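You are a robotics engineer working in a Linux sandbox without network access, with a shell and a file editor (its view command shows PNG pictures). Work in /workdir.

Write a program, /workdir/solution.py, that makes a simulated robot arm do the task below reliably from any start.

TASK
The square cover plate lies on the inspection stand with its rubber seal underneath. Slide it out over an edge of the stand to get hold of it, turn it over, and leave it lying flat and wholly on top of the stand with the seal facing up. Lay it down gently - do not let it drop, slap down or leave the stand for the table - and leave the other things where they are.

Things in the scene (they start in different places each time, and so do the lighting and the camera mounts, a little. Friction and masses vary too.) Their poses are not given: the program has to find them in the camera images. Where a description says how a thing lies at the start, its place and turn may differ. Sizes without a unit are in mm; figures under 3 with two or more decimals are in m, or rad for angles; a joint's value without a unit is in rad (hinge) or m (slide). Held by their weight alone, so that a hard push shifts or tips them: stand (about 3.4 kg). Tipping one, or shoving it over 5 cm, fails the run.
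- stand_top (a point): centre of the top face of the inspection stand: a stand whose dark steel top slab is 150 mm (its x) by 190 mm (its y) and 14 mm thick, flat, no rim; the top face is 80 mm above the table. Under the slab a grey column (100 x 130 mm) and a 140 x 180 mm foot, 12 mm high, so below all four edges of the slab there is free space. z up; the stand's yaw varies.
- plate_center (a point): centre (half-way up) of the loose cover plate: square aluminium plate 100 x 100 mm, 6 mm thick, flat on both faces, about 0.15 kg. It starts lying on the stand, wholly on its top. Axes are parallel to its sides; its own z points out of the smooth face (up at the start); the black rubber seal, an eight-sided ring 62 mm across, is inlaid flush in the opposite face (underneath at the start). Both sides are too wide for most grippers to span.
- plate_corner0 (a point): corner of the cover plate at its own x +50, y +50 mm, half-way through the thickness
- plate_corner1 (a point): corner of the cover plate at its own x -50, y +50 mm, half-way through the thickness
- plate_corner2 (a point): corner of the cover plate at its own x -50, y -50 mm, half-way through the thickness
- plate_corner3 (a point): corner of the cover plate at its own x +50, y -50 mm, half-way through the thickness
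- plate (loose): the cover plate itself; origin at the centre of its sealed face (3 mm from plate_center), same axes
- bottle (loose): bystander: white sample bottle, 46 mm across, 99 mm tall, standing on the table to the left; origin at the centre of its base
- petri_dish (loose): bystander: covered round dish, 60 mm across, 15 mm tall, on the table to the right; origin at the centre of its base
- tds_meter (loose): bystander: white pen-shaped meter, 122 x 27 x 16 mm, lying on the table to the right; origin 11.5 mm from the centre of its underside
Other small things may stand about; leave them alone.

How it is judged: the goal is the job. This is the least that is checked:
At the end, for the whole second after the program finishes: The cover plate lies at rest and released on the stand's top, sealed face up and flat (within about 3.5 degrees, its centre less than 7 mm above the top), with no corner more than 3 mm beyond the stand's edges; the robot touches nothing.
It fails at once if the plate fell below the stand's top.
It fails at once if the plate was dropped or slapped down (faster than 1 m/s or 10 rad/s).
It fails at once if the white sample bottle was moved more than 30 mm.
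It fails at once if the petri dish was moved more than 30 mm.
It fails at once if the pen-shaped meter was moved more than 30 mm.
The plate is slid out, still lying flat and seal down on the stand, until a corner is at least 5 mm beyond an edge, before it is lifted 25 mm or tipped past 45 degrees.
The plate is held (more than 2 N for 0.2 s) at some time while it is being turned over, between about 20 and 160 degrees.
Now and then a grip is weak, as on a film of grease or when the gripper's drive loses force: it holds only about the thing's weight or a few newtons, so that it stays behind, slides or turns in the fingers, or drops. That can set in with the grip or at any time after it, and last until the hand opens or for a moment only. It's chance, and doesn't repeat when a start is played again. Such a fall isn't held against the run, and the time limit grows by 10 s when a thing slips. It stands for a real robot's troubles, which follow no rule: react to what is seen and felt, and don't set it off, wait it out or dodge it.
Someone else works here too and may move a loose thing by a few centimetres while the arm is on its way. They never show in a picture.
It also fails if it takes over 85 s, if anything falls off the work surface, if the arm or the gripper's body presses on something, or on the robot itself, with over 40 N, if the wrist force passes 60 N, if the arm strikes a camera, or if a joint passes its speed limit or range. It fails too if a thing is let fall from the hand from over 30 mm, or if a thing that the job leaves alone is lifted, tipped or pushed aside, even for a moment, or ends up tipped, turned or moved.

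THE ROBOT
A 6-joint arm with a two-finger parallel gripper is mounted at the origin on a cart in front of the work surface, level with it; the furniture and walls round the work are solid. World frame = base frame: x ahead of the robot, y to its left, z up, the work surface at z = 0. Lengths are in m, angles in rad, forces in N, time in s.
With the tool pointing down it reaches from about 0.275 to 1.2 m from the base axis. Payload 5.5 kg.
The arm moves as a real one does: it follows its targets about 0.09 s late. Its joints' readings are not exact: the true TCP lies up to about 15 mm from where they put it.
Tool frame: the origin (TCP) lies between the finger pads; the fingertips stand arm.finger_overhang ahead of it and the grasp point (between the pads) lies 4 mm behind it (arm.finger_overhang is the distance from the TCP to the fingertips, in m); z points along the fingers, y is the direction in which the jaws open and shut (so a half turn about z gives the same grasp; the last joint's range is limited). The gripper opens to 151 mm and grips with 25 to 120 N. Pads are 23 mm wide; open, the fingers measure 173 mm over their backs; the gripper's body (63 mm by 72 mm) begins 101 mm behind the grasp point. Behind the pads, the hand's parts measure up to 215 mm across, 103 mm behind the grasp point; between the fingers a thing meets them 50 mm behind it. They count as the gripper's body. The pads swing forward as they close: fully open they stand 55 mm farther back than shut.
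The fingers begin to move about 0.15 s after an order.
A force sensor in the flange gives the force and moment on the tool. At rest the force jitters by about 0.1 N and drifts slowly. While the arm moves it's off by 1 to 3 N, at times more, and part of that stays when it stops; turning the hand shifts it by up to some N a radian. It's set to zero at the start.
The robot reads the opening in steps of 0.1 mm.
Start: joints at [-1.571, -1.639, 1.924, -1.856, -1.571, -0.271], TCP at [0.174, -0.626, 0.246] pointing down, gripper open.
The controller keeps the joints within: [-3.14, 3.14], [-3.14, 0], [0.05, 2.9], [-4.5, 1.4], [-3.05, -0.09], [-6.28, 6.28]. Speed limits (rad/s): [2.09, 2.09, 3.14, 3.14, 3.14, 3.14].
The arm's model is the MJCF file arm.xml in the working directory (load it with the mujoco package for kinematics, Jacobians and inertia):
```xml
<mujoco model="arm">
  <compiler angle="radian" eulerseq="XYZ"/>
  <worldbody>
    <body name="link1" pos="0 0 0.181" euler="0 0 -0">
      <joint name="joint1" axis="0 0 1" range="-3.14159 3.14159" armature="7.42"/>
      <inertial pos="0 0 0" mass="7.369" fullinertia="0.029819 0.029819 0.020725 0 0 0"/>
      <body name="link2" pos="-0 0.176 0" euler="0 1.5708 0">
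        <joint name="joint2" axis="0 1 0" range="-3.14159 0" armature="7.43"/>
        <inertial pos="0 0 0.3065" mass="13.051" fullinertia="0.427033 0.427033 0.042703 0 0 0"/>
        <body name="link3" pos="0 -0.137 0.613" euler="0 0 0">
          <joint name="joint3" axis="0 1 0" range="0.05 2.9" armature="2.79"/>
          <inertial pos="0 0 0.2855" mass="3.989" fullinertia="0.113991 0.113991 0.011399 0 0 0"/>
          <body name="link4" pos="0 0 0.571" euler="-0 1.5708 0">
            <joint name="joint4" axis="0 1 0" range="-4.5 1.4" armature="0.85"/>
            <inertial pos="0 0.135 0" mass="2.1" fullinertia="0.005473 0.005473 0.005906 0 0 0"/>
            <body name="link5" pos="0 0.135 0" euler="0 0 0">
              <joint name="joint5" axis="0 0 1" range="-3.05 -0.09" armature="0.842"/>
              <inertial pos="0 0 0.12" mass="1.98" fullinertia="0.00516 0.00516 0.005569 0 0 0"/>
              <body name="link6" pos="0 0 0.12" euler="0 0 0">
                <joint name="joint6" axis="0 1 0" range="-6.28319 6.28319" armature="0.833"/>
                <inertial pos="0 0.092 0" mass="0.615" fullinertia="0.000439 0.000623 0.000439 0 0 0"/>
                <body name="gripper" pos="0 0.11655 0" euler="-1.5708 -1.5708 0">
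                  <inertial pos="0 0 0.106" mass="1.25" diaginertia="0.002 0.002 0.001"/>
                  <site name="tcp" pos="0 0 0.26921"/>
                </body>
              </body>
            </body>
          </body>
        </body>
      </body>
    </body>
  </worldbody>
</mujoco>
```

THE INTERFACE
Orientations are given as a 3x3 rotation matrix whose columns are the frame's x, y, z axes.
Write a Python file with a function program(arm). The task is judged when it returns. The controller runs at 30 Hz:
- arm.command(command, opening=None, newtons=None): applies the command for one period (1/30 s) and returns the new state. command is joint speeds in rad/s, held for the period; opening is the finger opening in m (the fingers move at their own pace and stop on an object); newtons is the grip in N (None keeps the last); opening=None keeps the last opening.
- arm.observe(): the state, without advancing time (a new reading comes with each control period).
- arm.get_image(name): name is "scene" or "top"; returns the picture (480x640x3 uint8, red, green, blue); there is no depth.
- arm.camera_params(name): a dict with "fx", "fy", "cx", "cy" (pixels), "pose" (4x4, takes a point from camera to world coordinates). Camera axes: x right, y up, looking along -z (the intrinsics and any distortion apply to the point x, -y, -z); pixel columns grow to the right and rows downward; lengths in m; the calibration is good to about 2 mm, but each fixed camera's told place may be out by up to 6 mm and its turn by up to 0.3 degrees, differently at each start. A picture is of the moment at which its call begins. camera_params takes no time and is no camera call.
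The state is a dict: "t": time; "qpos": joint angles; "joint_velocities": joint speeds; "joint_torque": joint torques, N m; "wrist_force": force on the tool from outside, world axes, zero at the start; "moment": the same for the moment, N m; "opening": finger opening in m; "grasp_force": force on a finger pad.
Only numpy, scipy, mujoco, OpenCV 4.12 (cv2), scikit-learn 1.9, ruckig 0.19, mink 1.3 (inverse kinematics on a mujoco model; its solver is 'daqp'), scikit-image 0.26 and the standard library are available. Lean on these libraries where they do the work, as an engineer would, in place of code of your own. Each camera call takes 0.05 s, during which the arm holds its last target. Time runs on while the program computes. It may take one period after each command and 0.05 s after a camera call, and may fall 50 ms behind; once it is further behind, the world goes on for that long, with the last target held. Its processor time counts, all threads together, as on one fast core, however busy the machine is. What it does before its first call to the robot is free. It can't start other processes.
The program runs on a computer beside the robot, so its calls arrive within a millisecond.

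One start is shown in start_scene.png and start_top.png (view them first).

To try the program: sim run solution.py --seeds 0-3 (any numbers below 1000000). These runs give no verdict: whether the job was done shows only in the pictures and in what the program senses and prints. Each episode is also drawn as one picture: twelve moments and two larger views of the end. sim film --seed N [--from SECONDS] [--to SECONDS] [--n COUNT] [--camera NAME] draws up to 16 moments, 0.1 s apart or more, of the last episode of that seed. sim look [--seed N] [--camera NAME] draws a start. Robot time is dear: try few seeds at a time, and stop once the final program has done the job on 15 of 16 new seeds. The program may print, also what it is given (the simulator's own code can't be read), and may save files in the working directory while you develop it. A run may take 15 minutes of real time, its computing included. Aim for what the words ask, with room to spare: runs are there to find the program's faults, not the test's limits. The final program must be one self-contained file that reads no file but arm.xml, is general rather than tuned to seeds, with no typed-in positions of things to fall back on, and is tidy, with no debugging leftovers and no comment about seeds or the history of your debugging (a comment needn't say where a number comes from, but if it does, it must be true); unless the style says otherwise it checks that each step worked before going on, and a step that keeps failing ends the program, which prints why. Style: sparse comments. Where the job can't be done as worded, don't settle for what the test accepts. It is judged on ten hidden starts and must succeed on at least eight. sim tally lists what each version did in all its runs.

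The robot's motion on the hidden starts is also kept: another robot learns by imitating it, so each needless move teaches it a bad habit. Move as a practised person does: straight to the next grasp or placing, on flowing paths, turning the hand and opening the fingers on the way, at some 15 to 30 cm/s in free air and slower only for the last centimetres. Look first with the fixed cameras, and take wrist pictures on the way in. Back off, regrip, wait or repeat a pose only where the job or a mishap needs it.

View /workdir/start_scene.png

View /workdir/start_top.png

```bash
cd /workdir; ls -la; cat arm.xml; sim --help; nproc; python -V
```

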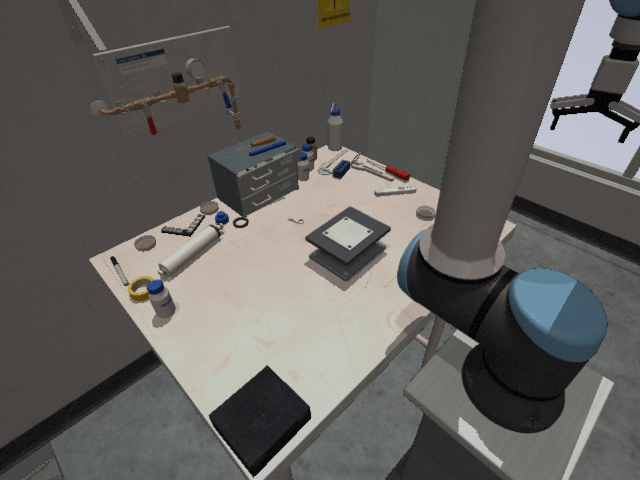

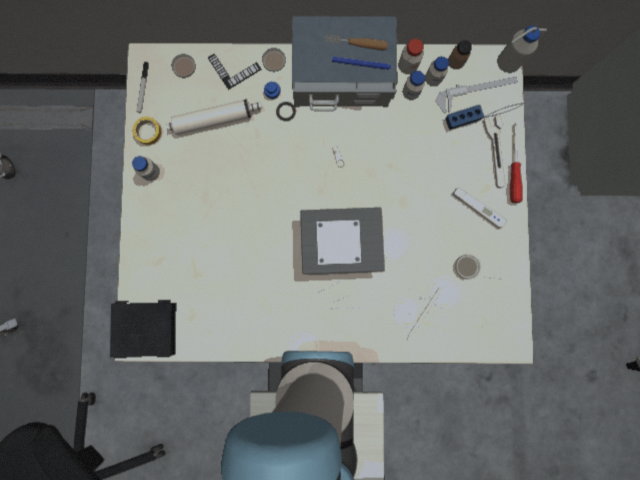

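```text
total 868
drwxr-xr-x  3 agent agent   4096 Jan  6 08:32 .
drwxr-xr-x 23 root  root    4096 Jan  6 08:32 ..
-rw-r--r--  1 agent agent   1917 Jan  1  1970 arm.xml
drwxr-xr-x  2 agent agent   4096 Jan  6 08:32 pics
-rw-r--r--  1 agent agent 473298 Jan  1  1970 start_scene.png
-rw-r--r--  1 agent agent 395488 Jan  1  1970 start_top.png
<mujoco model="arm">
  <compiler angle="radian" eulerseq="XYZ"/>
  <worldbody>
    <body name="link1" pos="0 0 0.181" euler="0 0 -0">
      <joint name="joint1" axis="0 0 1" range="-3.14159 3.14159" armature="7.42"/>
      <inertial pos="0 0 0" mass="7.369" fullinertia="0.029819 0.029819 0.020725 0 0 0"/>
      <body name="link2" pos="-0 0.176 0" euler="0 1.5708 0">
        <joint name="joint2" axis="0 1 0" range="-3.14159 0" armature="7.43"/>
        <inertial pos="0 0 0.3065" mass="13.051" fullinertia="0.427033 0.427033 0.042703 0 0 0"/>
        <body name="link3" pos="0 -0.137 0.613" euler="0 0 0">
          <joint name="joint3" axis="0 1 0" range="0.05 2.9" armature="2.79"/>
          <inertial pos="0 0 0.2855" mass="3.989" fullinertia="0.113991 0.113991 0.011399 0 0 0"/>
          <body name="link4" pos="0 0 0.571" euler="-0 1.5708 0">
            <joint name="joint4" axis="0 1 0" range="-4.5 1.4" armature="0.85"/>
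            <inertial pos="0 0.135 0" mass="2.1" fullinertia="0.005473 0.005473 0.005906 0 0 0"/>
            <body name="link5" pos="0 0.135 0" euler="0 0 0">
              <joint name="joint5" axis="0 0 1" range="-3.05 -0.09" armature="0.842"/>
              <inertial pos="0 0 0.12" mass="1.98" fullinertia="0.00516 0.00516 0.005569 0 0 0"/>
              <body name="link6" pos="0 0 0.12" euler="0 0 0">
                <joint name="joint6" axis="0 1 0" range="-6.28319 6.28319" armature="0.833"/>
                <inertial pos="0 0.092 0" mass="0.615" fullinertia="0.000439 0.000623 0.000439 0 0 0"/>
                <body name="gripper" pos="0 0.11655 0" euler="-1.5708 -1.5708 0">
                  <inertial pos="0 0 0.106" mass="1.25" diaginertia="0.002 0.002 0.001"/>
                  <site name="tcp" pos="0 0 0.26921"/>
                </body>
              </body>
            </body>
          </body>
        </body>
      </body>
    </body>
  </worldbody>
</mujoco>usage: sim [-h] {run,look,film,tally} ...

positional arguments:
  {run,look,film,tally}

options:
  -h, --help            show this help message and exit
4
Python 3.13.15
```

```bash
cd /workdir; sim run --help; sim look --help; sim film --help; sim tally; ls pics; for s in 0 1 2 3 4 5; do sim look --seed $s; done; ls pics
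```

```text
usage: sim run [-h] [--seeds SEEDS] [--film] program

positional arguments:
  program

options:
  -h, --help     show this help message and exit
  --seeds SEEDS
  --film
usage: sim look [-h] [--seed SEED] [--camera CAMERA]

options:
  -h, --help       show this help message and exit
  --seed SEED
  --camera CAMERA
usage: sim film [-h] [--seed SEED] [--from START] [--to STOP] [--n N]
                [--camera CAMERA]

options:
  -h, --help       show this help message and exit
  --seed SEED
  --from START
  --to STOP
  --n N
  --camera CAMERA
no runs yet
picture: /workdir/pics/look_1.png
picture: /workdir/pics/look_2.png
picture: /workdir/pics/look_3.png
picture: /workdir/pics/look_4.png
picture: /workdir/pics/look_5.png
picture: /workdir/pics/look_6.png
look_1.png
look_2.png
look_3.png
look_4.png
look_5.png
look_6.png
```

```bash
cd /workdir; python -c "
import cv2,numpy as np
ims=[cv2.imread(f'pics/look_{i}.png') for i in range(1,7)]
print([i.shape for i in ims])
cv2.imwrite('m.png',np.vstack([np.hstack(ims[i:i+2]) for i in (0,2,4)]))"
```

View /workdir/m.png

```text
[(480, 640, 3), (480, 640, 3), (480, 640, 3), (480, 640, 3), (480, 640, 3), (480, 640, 3)]
```

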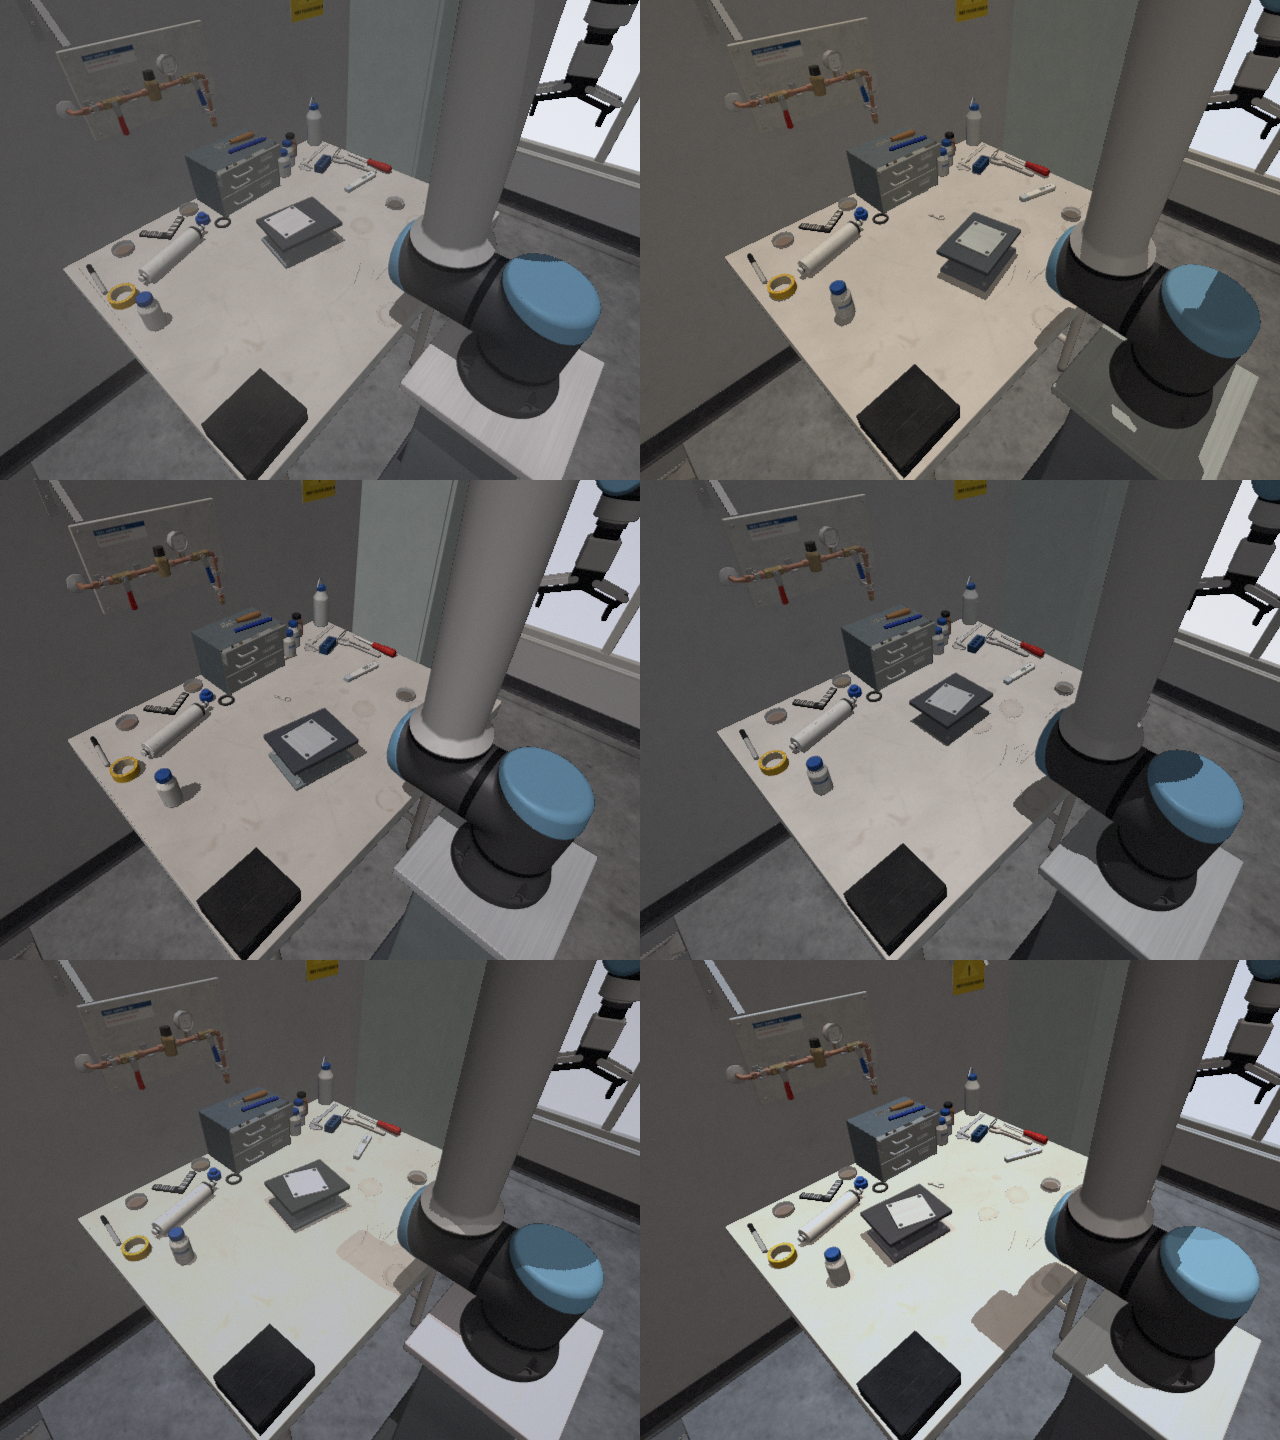

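```bash
cd /workdir; mkdir -p d; cat > probe0.py <<'E'
import numpy as np, cv2, pickle, time
def program(arm):
    d={n:(arm.get_image(n),arm.camera_params(n)) for n in ('top','scene')}
    s=arm.observe()
    print(arm.finger_overhang, [a for a in dir(arm) if not a.startswith('_')])
    print(s)
    for n in d: print(n,d[n][1])
    pickle.dump(d,open(f'd/p0_{time.time_ns()}.pkl','wb'))
E
sim run probe0.py --seeds 0-1; for s in 0 1 2 3 4 5 6 7 8 9 10 11; do sim look --seed $s --camera top; done; ls d pics
```

```text
seed 0: ran (1.4 s)
  peaks (forces smoothed over 0.04 s; joint_speed as a share of its limit): {'wrist_N': 0.03, 'joint_speed': 0.0}
  printed:
    0.014 ['IKError', 'camera_params', 'command', 'finger_overhang', 'get_image', 'observe']
    {'t': 0.1, 'qpos': array([-1.57098397, -1.63870787,  1.92419986, -1.85630756, -1.57079037,
           -0.27099172]), 'joint_velocities': array([ 0.00048288, -0.00045016,  0.00041951,  0.00020684, -0.00037132,
            0.00056398]), 'joint_torque': array([ 7.09940257e-03, -4.06451115e+01, -4.69917794e+01, -4.47383927e+00,
            7.36191662e-04,  3.59602289e-03]), 'wrist_force': array([-0.01684884, -0.11933786,  0.05956847]), 'moment': array([-0.00086014, -0.00200047, -0.0019694 ]), 'grasp_force': 0.0, 'opening': 0.150804}
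    top {'fx': 564.7066246253015, 'fy': 564.7066246253015, 'cx': 312.3364189923466, 'cy': 235.04610985157177, 'pose': array([[ 0.002643  ,  0.99143999, -0.13053645,  0.36518254],
           [-0.99999455,  0.00287856,  0.00161592,  0.02581468],
           [ 0.00197784,  0.13053147,  0.99144219,  1.38151715],
           [ 0.        ,  0.        ,  0.        ,  1.        ]])}
    scene {'fx': 378.3644915425874, 'fy': 378.3644915425874, 'cx': 320.66603521762465, 'cy': 236.70088389098672, 'pose': array([[-0.74852653,  0.43009532, -0.50470392,  0.00277851],
           [-0.66279237, -0.50863507,  0.54954221,  0.53817313],
           [-0.02035458,  0.74586083,  0.66579074,  0.73559281],
           [ 0.        ,  0.        ,  0.        ,  1.        ]])}
seed 1: ran (1.4 s)
  peaks (forces smoothed over 0.04 s; joint_speed as a share of its limit): {'wrist_N': 0.03, 'joint_speed': 0.0}
  printed:
    0.014 ['IKError', 'camera_params', 'command', 'finger_overhang', 'get_image', 'observe']
    {'t': 0.1, 'qpos': array([-1.57101132, -1.63870786,  1.92419569, -1.85627281, -1.57081732,
           -0.27099108]), 'joint_velocities': array([ 0.00071047, -0.00027144,  0.00091013,  0.00080226, -0.00025566,
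            0.00042553]), 'joint_torque': array([-1.36457167e-03, -4.06385870e+01, -4.69919340e+01, -4.46401935e+00,
           -7.30314174e-03,  6.70993602e-03]), 'wrist_force': array([ 0.21424363, -0.0211014 ,  0.05992861]), 'moment': array([ 0.00281099,  0.00504055, -0.00157741]), 'grasp_force': 0.0, 'opening': 0.150804}
    top {'fx': 564.7066246253015, 'fy': 564.7066246253015, 'cx': 312.3364189923466, 'cy': 235.04610985157177, 'pose': array([[-0.01921423,  0.99417013, -0.10609699,  0.36495877],
           [-0.99980494, -0.01862035,  0.00658535,  0.01512408],
           [ 0.0045714 ,  0.10620283,  0.99433398,  1.3770334 ],
           [ 0.        ,  0.        ,  0.        ,  1.        ]])}
    scene {'fx': 378.3644915425874, 'fy': 378.3644915425874, 'cx': 320.66603521762465, 'cy': 236.70088389098672, 'pose': array([[-0.71278802,  0.46397601, -0.52598432,  0.01894961],
           [-0.70136336, -0.47660384,  0.53003605,  0.55655796],
           [-0.00476214,  0.74670948,  0.66513328,  0.73826195],
           [ 0.        ,  0.        ,  0.        ,  1.        ]])}
2 run
picture: /workdir/pics/look_7.png
picture: /workdir/pics/look_8.png
picture: /workdir/pics/look_9.png
picture: /workdir/pics/look_10.png
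picture: /workdir/pics/look_11.png
picture: /workdir/pics/look_12.png
picture: /workdir/pics/look_13.png
picture: /workdir/pics/look_14.png
picture: /workdir/pics/look_15.png
picture: /workdir/pics/look_16.png
picture: /workdir/pics/look_17.png
picture: /workdir/pics/look_18.png
d:
p0_1799224485943743256.pkl
p0_1799224486019003150.pkl

pics:
look_1.png
look_10.png
look_11.png
look_12.png
look_13.png
look_14.png
look_15.png
look_16.png
look_17.png
look_18.png
look_2.png
look_3.png
look_4.png
look_5.png
look_6.png
look_7.png
look_8.png
look_9.png
```

```bash
cd /workdir; python -c "
import cv2,numpy as np
ims=[cv2.imread(f'pics/look_{i}.png')[20:400,90:560] for i in range(7,19)]
cv2.imwrite('m.png',np.vstack([np.hstack(ims[i:i+4]) for i in (0,4,8)]))
ims=[cv2.resize(cv2.imread(f'pics/look_{i}.png')[0:240,480:640],None,fx=3,fy=3,interpolation=cv2.INTER_CUBIC) for i in range(1,5)]
cv2.imwrite('m2.png',np.hstack(ims))
"
```

View /workdir/m.png

View /workdir/m2.png

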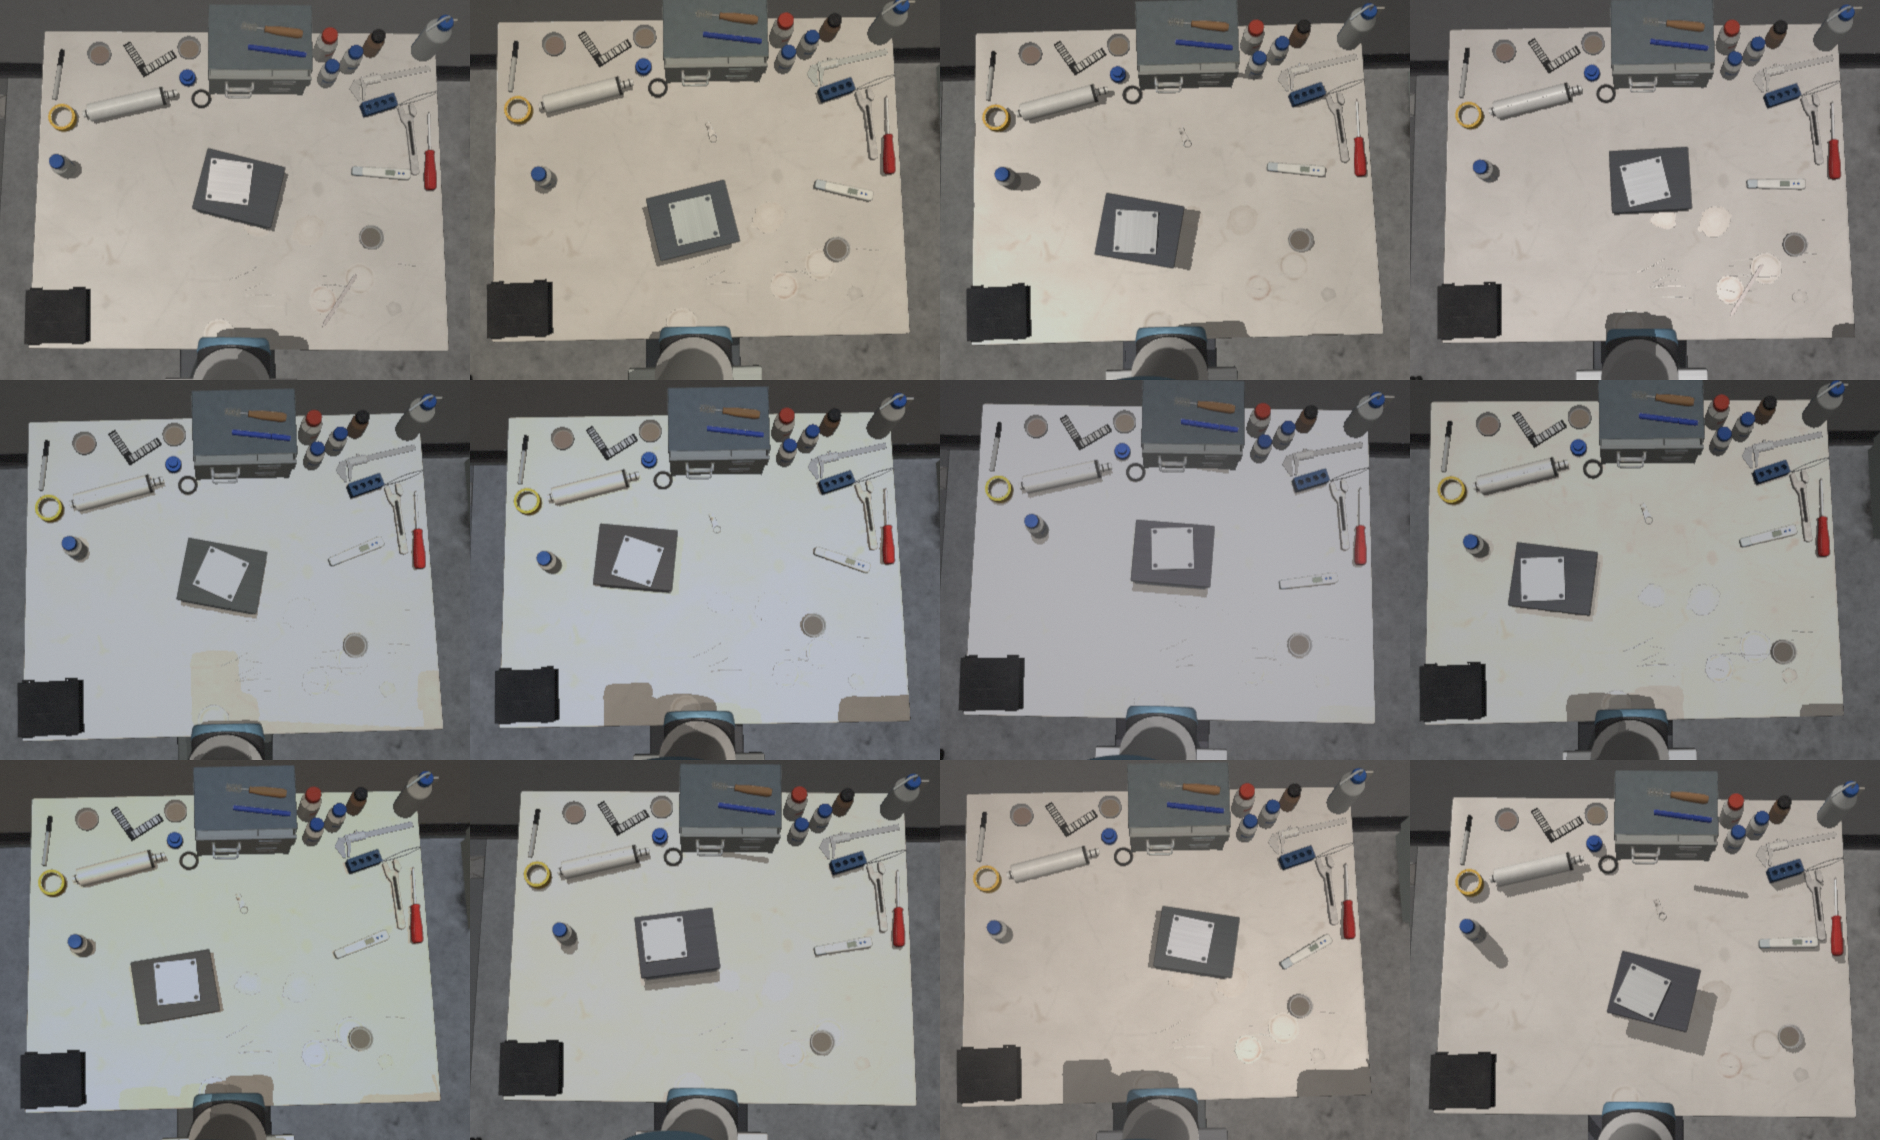

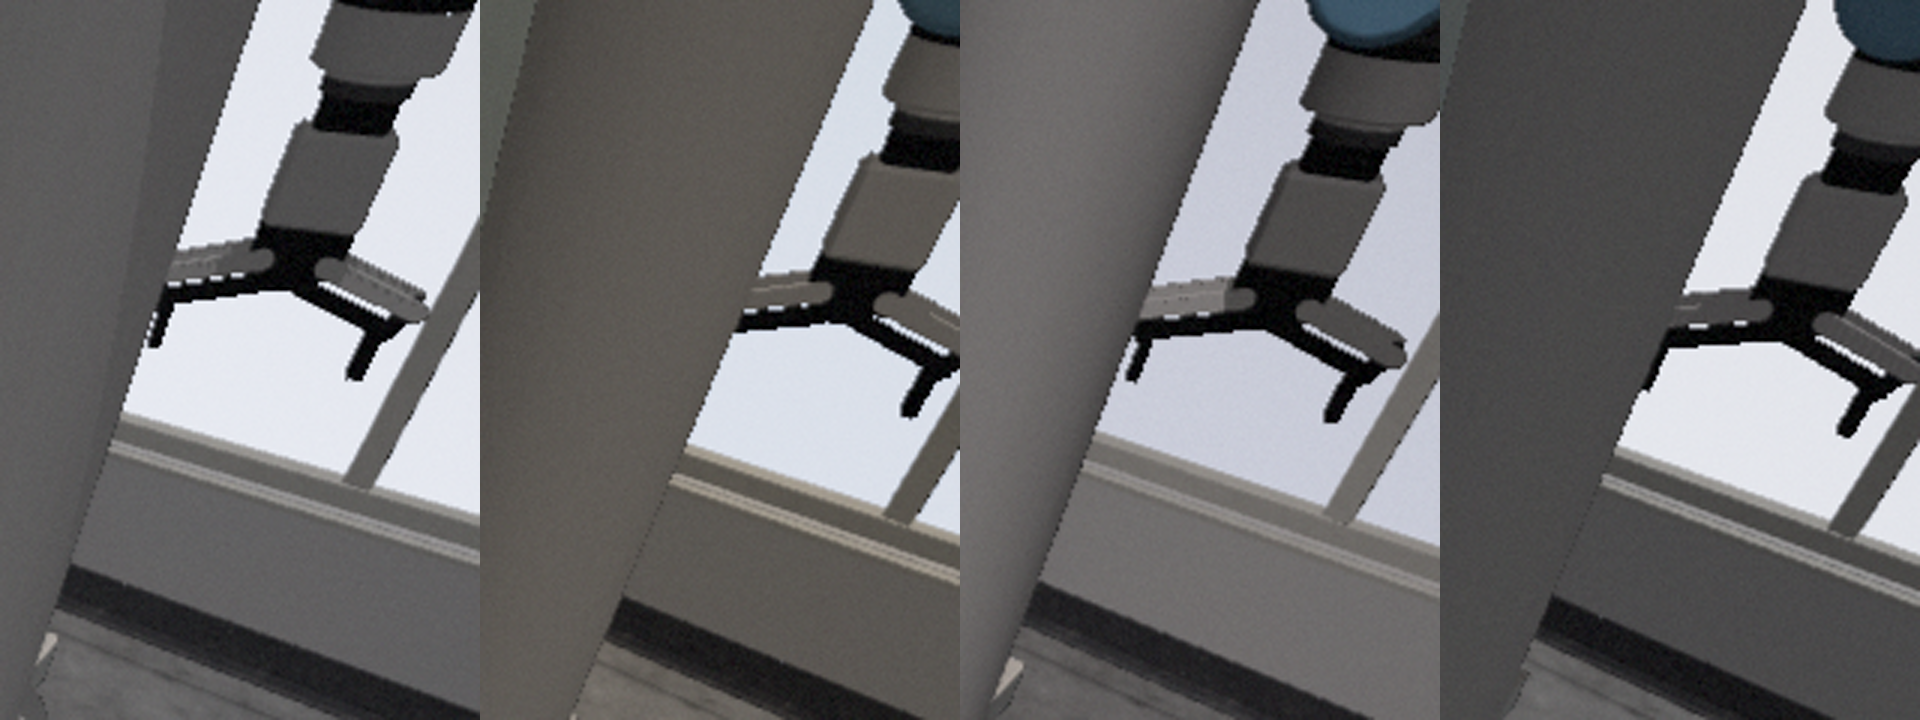

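```bash
cd /workdir; python -c "
import cv2,numpy as np
C=[(240,188),(222,222),(200,230),(240,180),(222,196),(165,178),(232,174),(143,198),(176,226),(207,182),(256,182),(243,230)]
ims=[cv2.resize(cv2.imread(f'pics/look_{i+7}.png')[y+20-55:y+20+55,x+90-60:x+90+60],None,fx=4,fy=4,interpolation=cv2.INTER_CUBIC) for i,(x,y) in enumerate(C)]
cv2.imwrite('m.png',np.vstack([np.hstack(ims[i:i+4]) for i in (0,4,8)]))
"
cat > kin.py <<'E'
import mujoco, numpy as np
from scipy.spatial.transform import Rotation as Ro
m=mujoco.MjModel.from_xml_path('arm.xml'); d=mujoco.MjData(m)
def fk(q):
    d.qpos[:]=q; mujoco.mj_kinematics(m,d); mujoco.mj_comPos(m,d); return d.site_xpos[0].copy(), d.site_xmat[0].reshape(3,3).copy()
def ik(p,R,q):
    q=q.copy(); J=np.zeros((6,6))
    for i in range(100):
        a,B=fk(q); e=np.r_[p-a,Ro.from_matrix(R@B.T).as_rotvec()]
        if np.abs(e).max()<1e-6: break
        mujoco.mj_jacSite(m,d,J[:3],J[3:],0); dq=np.linalg.solve(J,e); q+=dq*min(1,.2/np.abs(dq).max())
    return q
def ori(h,p,r):
    z=np.array([np.cos(h)*np.cos(p),np.sin(h)*np.cos(p),-np.sin(p)]); x=np.array([-np.sin(h),np.cos(h),0])
    return np.c_[x,np.cross(z,x),z]@Ro.from_euler('z',r).as_matrix()
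q0=np.array([-1.571,-1.639,1.924,-1.856,-1.571,-0.271])
if __name__=='__main__':
    np.set_printoptions(precision=3,suppress=True)
    print(fk(q0))
    for P in [(0.42,-0.15),(0.42,0.1),(0.62,-0.15),(0.62,0.1),(0.42,0.2)]:
      for h in (60,90,120):
        q=q0
        for pit in (90,50,20,0):
            q=ik(np.r_[P,0.085],ori(np.radians(h),np.radians(pit),0),q)
            if pit in (50,0): fk(q);print(P,h,pit,q,'elbow',d.xpos[3],'w1',d.xpos[4],'w3',d.xpos[6])
E
python kin.py
```

View /workdir/m.png

```text
(array([ 0.174, -0.626,  0.246]), array([[ 0.268, -0.964, -0.   ],
       [-0.964, -0.268, -0.   ],
       [ 0.   ,  0.   , -1.   ]]))
(0.42, -0.15) 60 50 [-1.268 -1.778  2.418 -1.694 -1.079  2.264] elbow [-0.     0.132  0.781] w1 [ 0.136 -0.305  0.44 ] w3 [ 0.296 -0.365  0.381]
(0.42, -0.15) 60 0 [-1.464 -1.103  2.261 -1.158 -0.94   1.571] elbow [ 0.068 -0.271  0.728] w1 [ 0.093 -0.499  0.205] w3 [ 0.227 -0.484  0.085]
(0.42, -0.15) 90 50 [-1.064 -1.574  2.217 -1.581 -1.253  1.973] elbow [0.033 0.021 0.794] w1 [ 0.255 -0.379  0.451] w3 [ 0.42  -0.398  0.381]
(0.42, -0.15) 90 0 [-1.164 -0.965  1.964 -0.998 -1.164  1.571] elbow [ 0.174 -0.305  0.685] w1 [ 0.296 -0.589  0.205] w3 [ 0.42  -0.536  0.085]
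(0.42, -0.15) 120 50 [-0.86  -1.449  2.07  -1.503 -1.451  1.715] elbow [ 0.078 -0.031  0.789] w1 [ 0.381 -0.383  0.457] w3 [ 0.544 -0.365  0.381]
(0.42, -0.15) 120 0 [-0.893 -0.862  1.745 -0.883 -1.417  1.571] elbow [ 0.281 -0.286  0.646] w1 [ 0.508 -0.569  0.205] w3 [ 0.613 -0.484  0.085]
(0.42, 0.1) 60 50 [-0.95  -2.191  2.664 -1.71  -0.946  2.607] elbow [-0.175  0.312  0.68 ] w1 [ 0.12  -0.101  0.42 ] w3 [ 0.296 -0.115  0.381]
(0.42, 0.1) 60 0 [-1.363 -1.276  2.675 -1.399 -0.84   1.571] elbow [ 0.075 -0.166  0.768] w1 [ 0.095 -0.262  0.205] w3 [ 0.227 -0.234  0.085]
(0.42, 0.1) 90 50 [-0.74  -1.831  2.455 -1.68  -1.076  2.269] elbow [-0.09   0.135  0.773] w1 [ 0.252 -0.177  0.44 ] w3 [ 0.42  -0.148  0.381]
(0.42, 0.1) 90 0 [-0.947 -1.126  2.314 -1.187 -0.947  1.571] elbow [ 0.186 -0.191  0.734] w1 [ 0.31  -0.365  0.205] w3 [ 0.42  -0.286  0.085]
(0.42, 0.1) 120 50 [-0.526 -1.613  2.256 -1.585 -1.245  1.985] elbow [-0.003  0.047  0.793] w1 [ 0.392 -0.183  0.451] w3 [ 0.544 -0.115  0.381]
(0.42, 0.1) 120 0 [-0.633 -0.989  2.015 -1.026 -1.157  1.571] elbow [ 0.294 -0.168  0.693] w1 [ 0.533 -0.343  0.205] w3 [ 0.613 -0.234  0.085]
(0.62, -0.15) 60 50 [-0.921 -1.496  2.212 -1.973 -0.936  2.641] elbow [ 0.059 -0.013  0.792] w1 [ 0.319 -0.356  0.418] w3 [ 0.496 -0.365  0.381]
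(0.62, -0.15) 60 0 [-1.121 -1.     2.037 -1.037 -0.597  1.571] elbow [ 0.179 -0.281  0.697] w1 [ 0.306 -0.543  0.205] w3 [ 0.427 -0.484  0.085]
(0.62, -0.15) 90 50 [-0.809 -1.325  1.947 -1.647 -1.111  2.202] elbow [ 0.131 -0.081  0.776] w1 [ 0.452 -0.417  0.443] w3 [ 0.62  -0.398  0.381]
(0.62, -0.15) 90 0 [-0.927 -0.82   1.657 -0.837 -0.927  1.571] elbow [ 0.282 -0.311  0.629] w1 [ 0.512 -0.617  0.205] w3 [ 0.62  -0.536  0.085]
(0.62, -0.15) 120 50 [-0.667 -1.191  1.736 -1.454 -1.33   1.868] elbow [ 0.203 -0.11   0.75 ] w1 [ 0.586 -0.412  0.454] w3 [ 0.744 -0.365  0.381]
(0.62, -0.15) 120 0 [-0.722 -0.665  1.335 -0.67  -1.246  1.571] elbow [ 0.388 -0.289  0.559] w1 [ 0.724 -0.585  0.205] w3 [ 0.813 -0.484  0.085]
(0.62, 0.1) 60 50 [-0.576 -1.64   2.432 -2.32  -0.874  3.073] elbow [-0.014  0.056  0.793] w1 [ 0.322 -0.163  0.386] w3 [ 0.496 -0.115  0.381]
(0.62, 0.1) 60 0 [-0.867 -1.145  2.355 -1.21  -0.343  1.571] elbow [ 0.194 -0.168  0.739] w1 [ 0.324 -0.321  0.205] w3 [ 0.427 -0.234  0.085]
(0.62, 0.1) 90 50 [-0.511 -1.468  2.161 -1.874 -0.976  2.51 ] elbow [0.074 0.003 0.791] w1 [ 0.457 -0.211  0.426] w3 [ 0.62  -0.148  0.381]
(0.62, 0.1) 90 0 [-0.69  -0.963  1.96  -0.996 -0.69   1.571] elbow [ 0.295 -0.193  0.684] w1 [ 0.534 -0.39   0.205] w3 [ 0.62  -0.286  0.085]
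(0.62, 0.1) 120 50 [-0.386 -1.302  1.908 -1.592 -1.165  2.108] elbow [ 0.166 -0.025  0.772] w1 [ 0.6   -0.202  0.447] w3 [ 0.744 -0.115  0.381]
(0.62, 0.1) 120 0 [-0.488 -0.79   1.594 -0.804 -1.011  1.571] elbow [ 0.4   -0.168  0.616] w1 [ 0.75  -0.353  0.205] w3 [ 0.813 -0.234  0.085]
(0.42, 0.2) 60 50 [-0.677 -2.255  2.728 -1.917 -0.883  2.942] elbow [-0.277  0.273  0.656] w1 [ 0.119 -0.045  0.396] w3 [ 0.296 -0.015  0.381]
(0.42, 0.2) 60 0 [-1.254 -1.317  2.81  -1.494 -0.73   1.571] elbow [ 0.085 -0.134  0.774] w1 [ 0.099 -0.176  0.205] w3 [ 0.227 -0.134  0.085]
(0.42, 0.2) 90 50 [-0.538 -1.879  2.511 -1.797 -0.986  2.48 ] elbow [-0.14   0.129  0.765] w1 [ 0.256 -0.107  0.428] w3 [ 0.42  -0.048  0.381]
(0.42, 0.2) 90 0 [-0.805 -1.169  2.409 -1.241 -0.805  1.571] elbow [ 0.194 -0.146  0.745] w1 [ 0.323 -0.279  0.205] w3 [ 0.42  -0.186  0.085]
(0.42, 0.2) 120 50 [-0.353 -1.634  2.287 -1.652 -1.147  2.139] elbow [-0.023  0.05   0.793] w1 [ 0.403 -0.107  0.446] w3 [ 0.544 -0.015  0.381]
(0.42, 0.2) 120 0 [-0.496 -1.017  2.075 -1.057 -1.02   1.571] elbow [ 0.302 -0.119  0.702] w1 [ 0.549 -0.253  0.205] w3 [ 0.613 -0.134  0.085]
```

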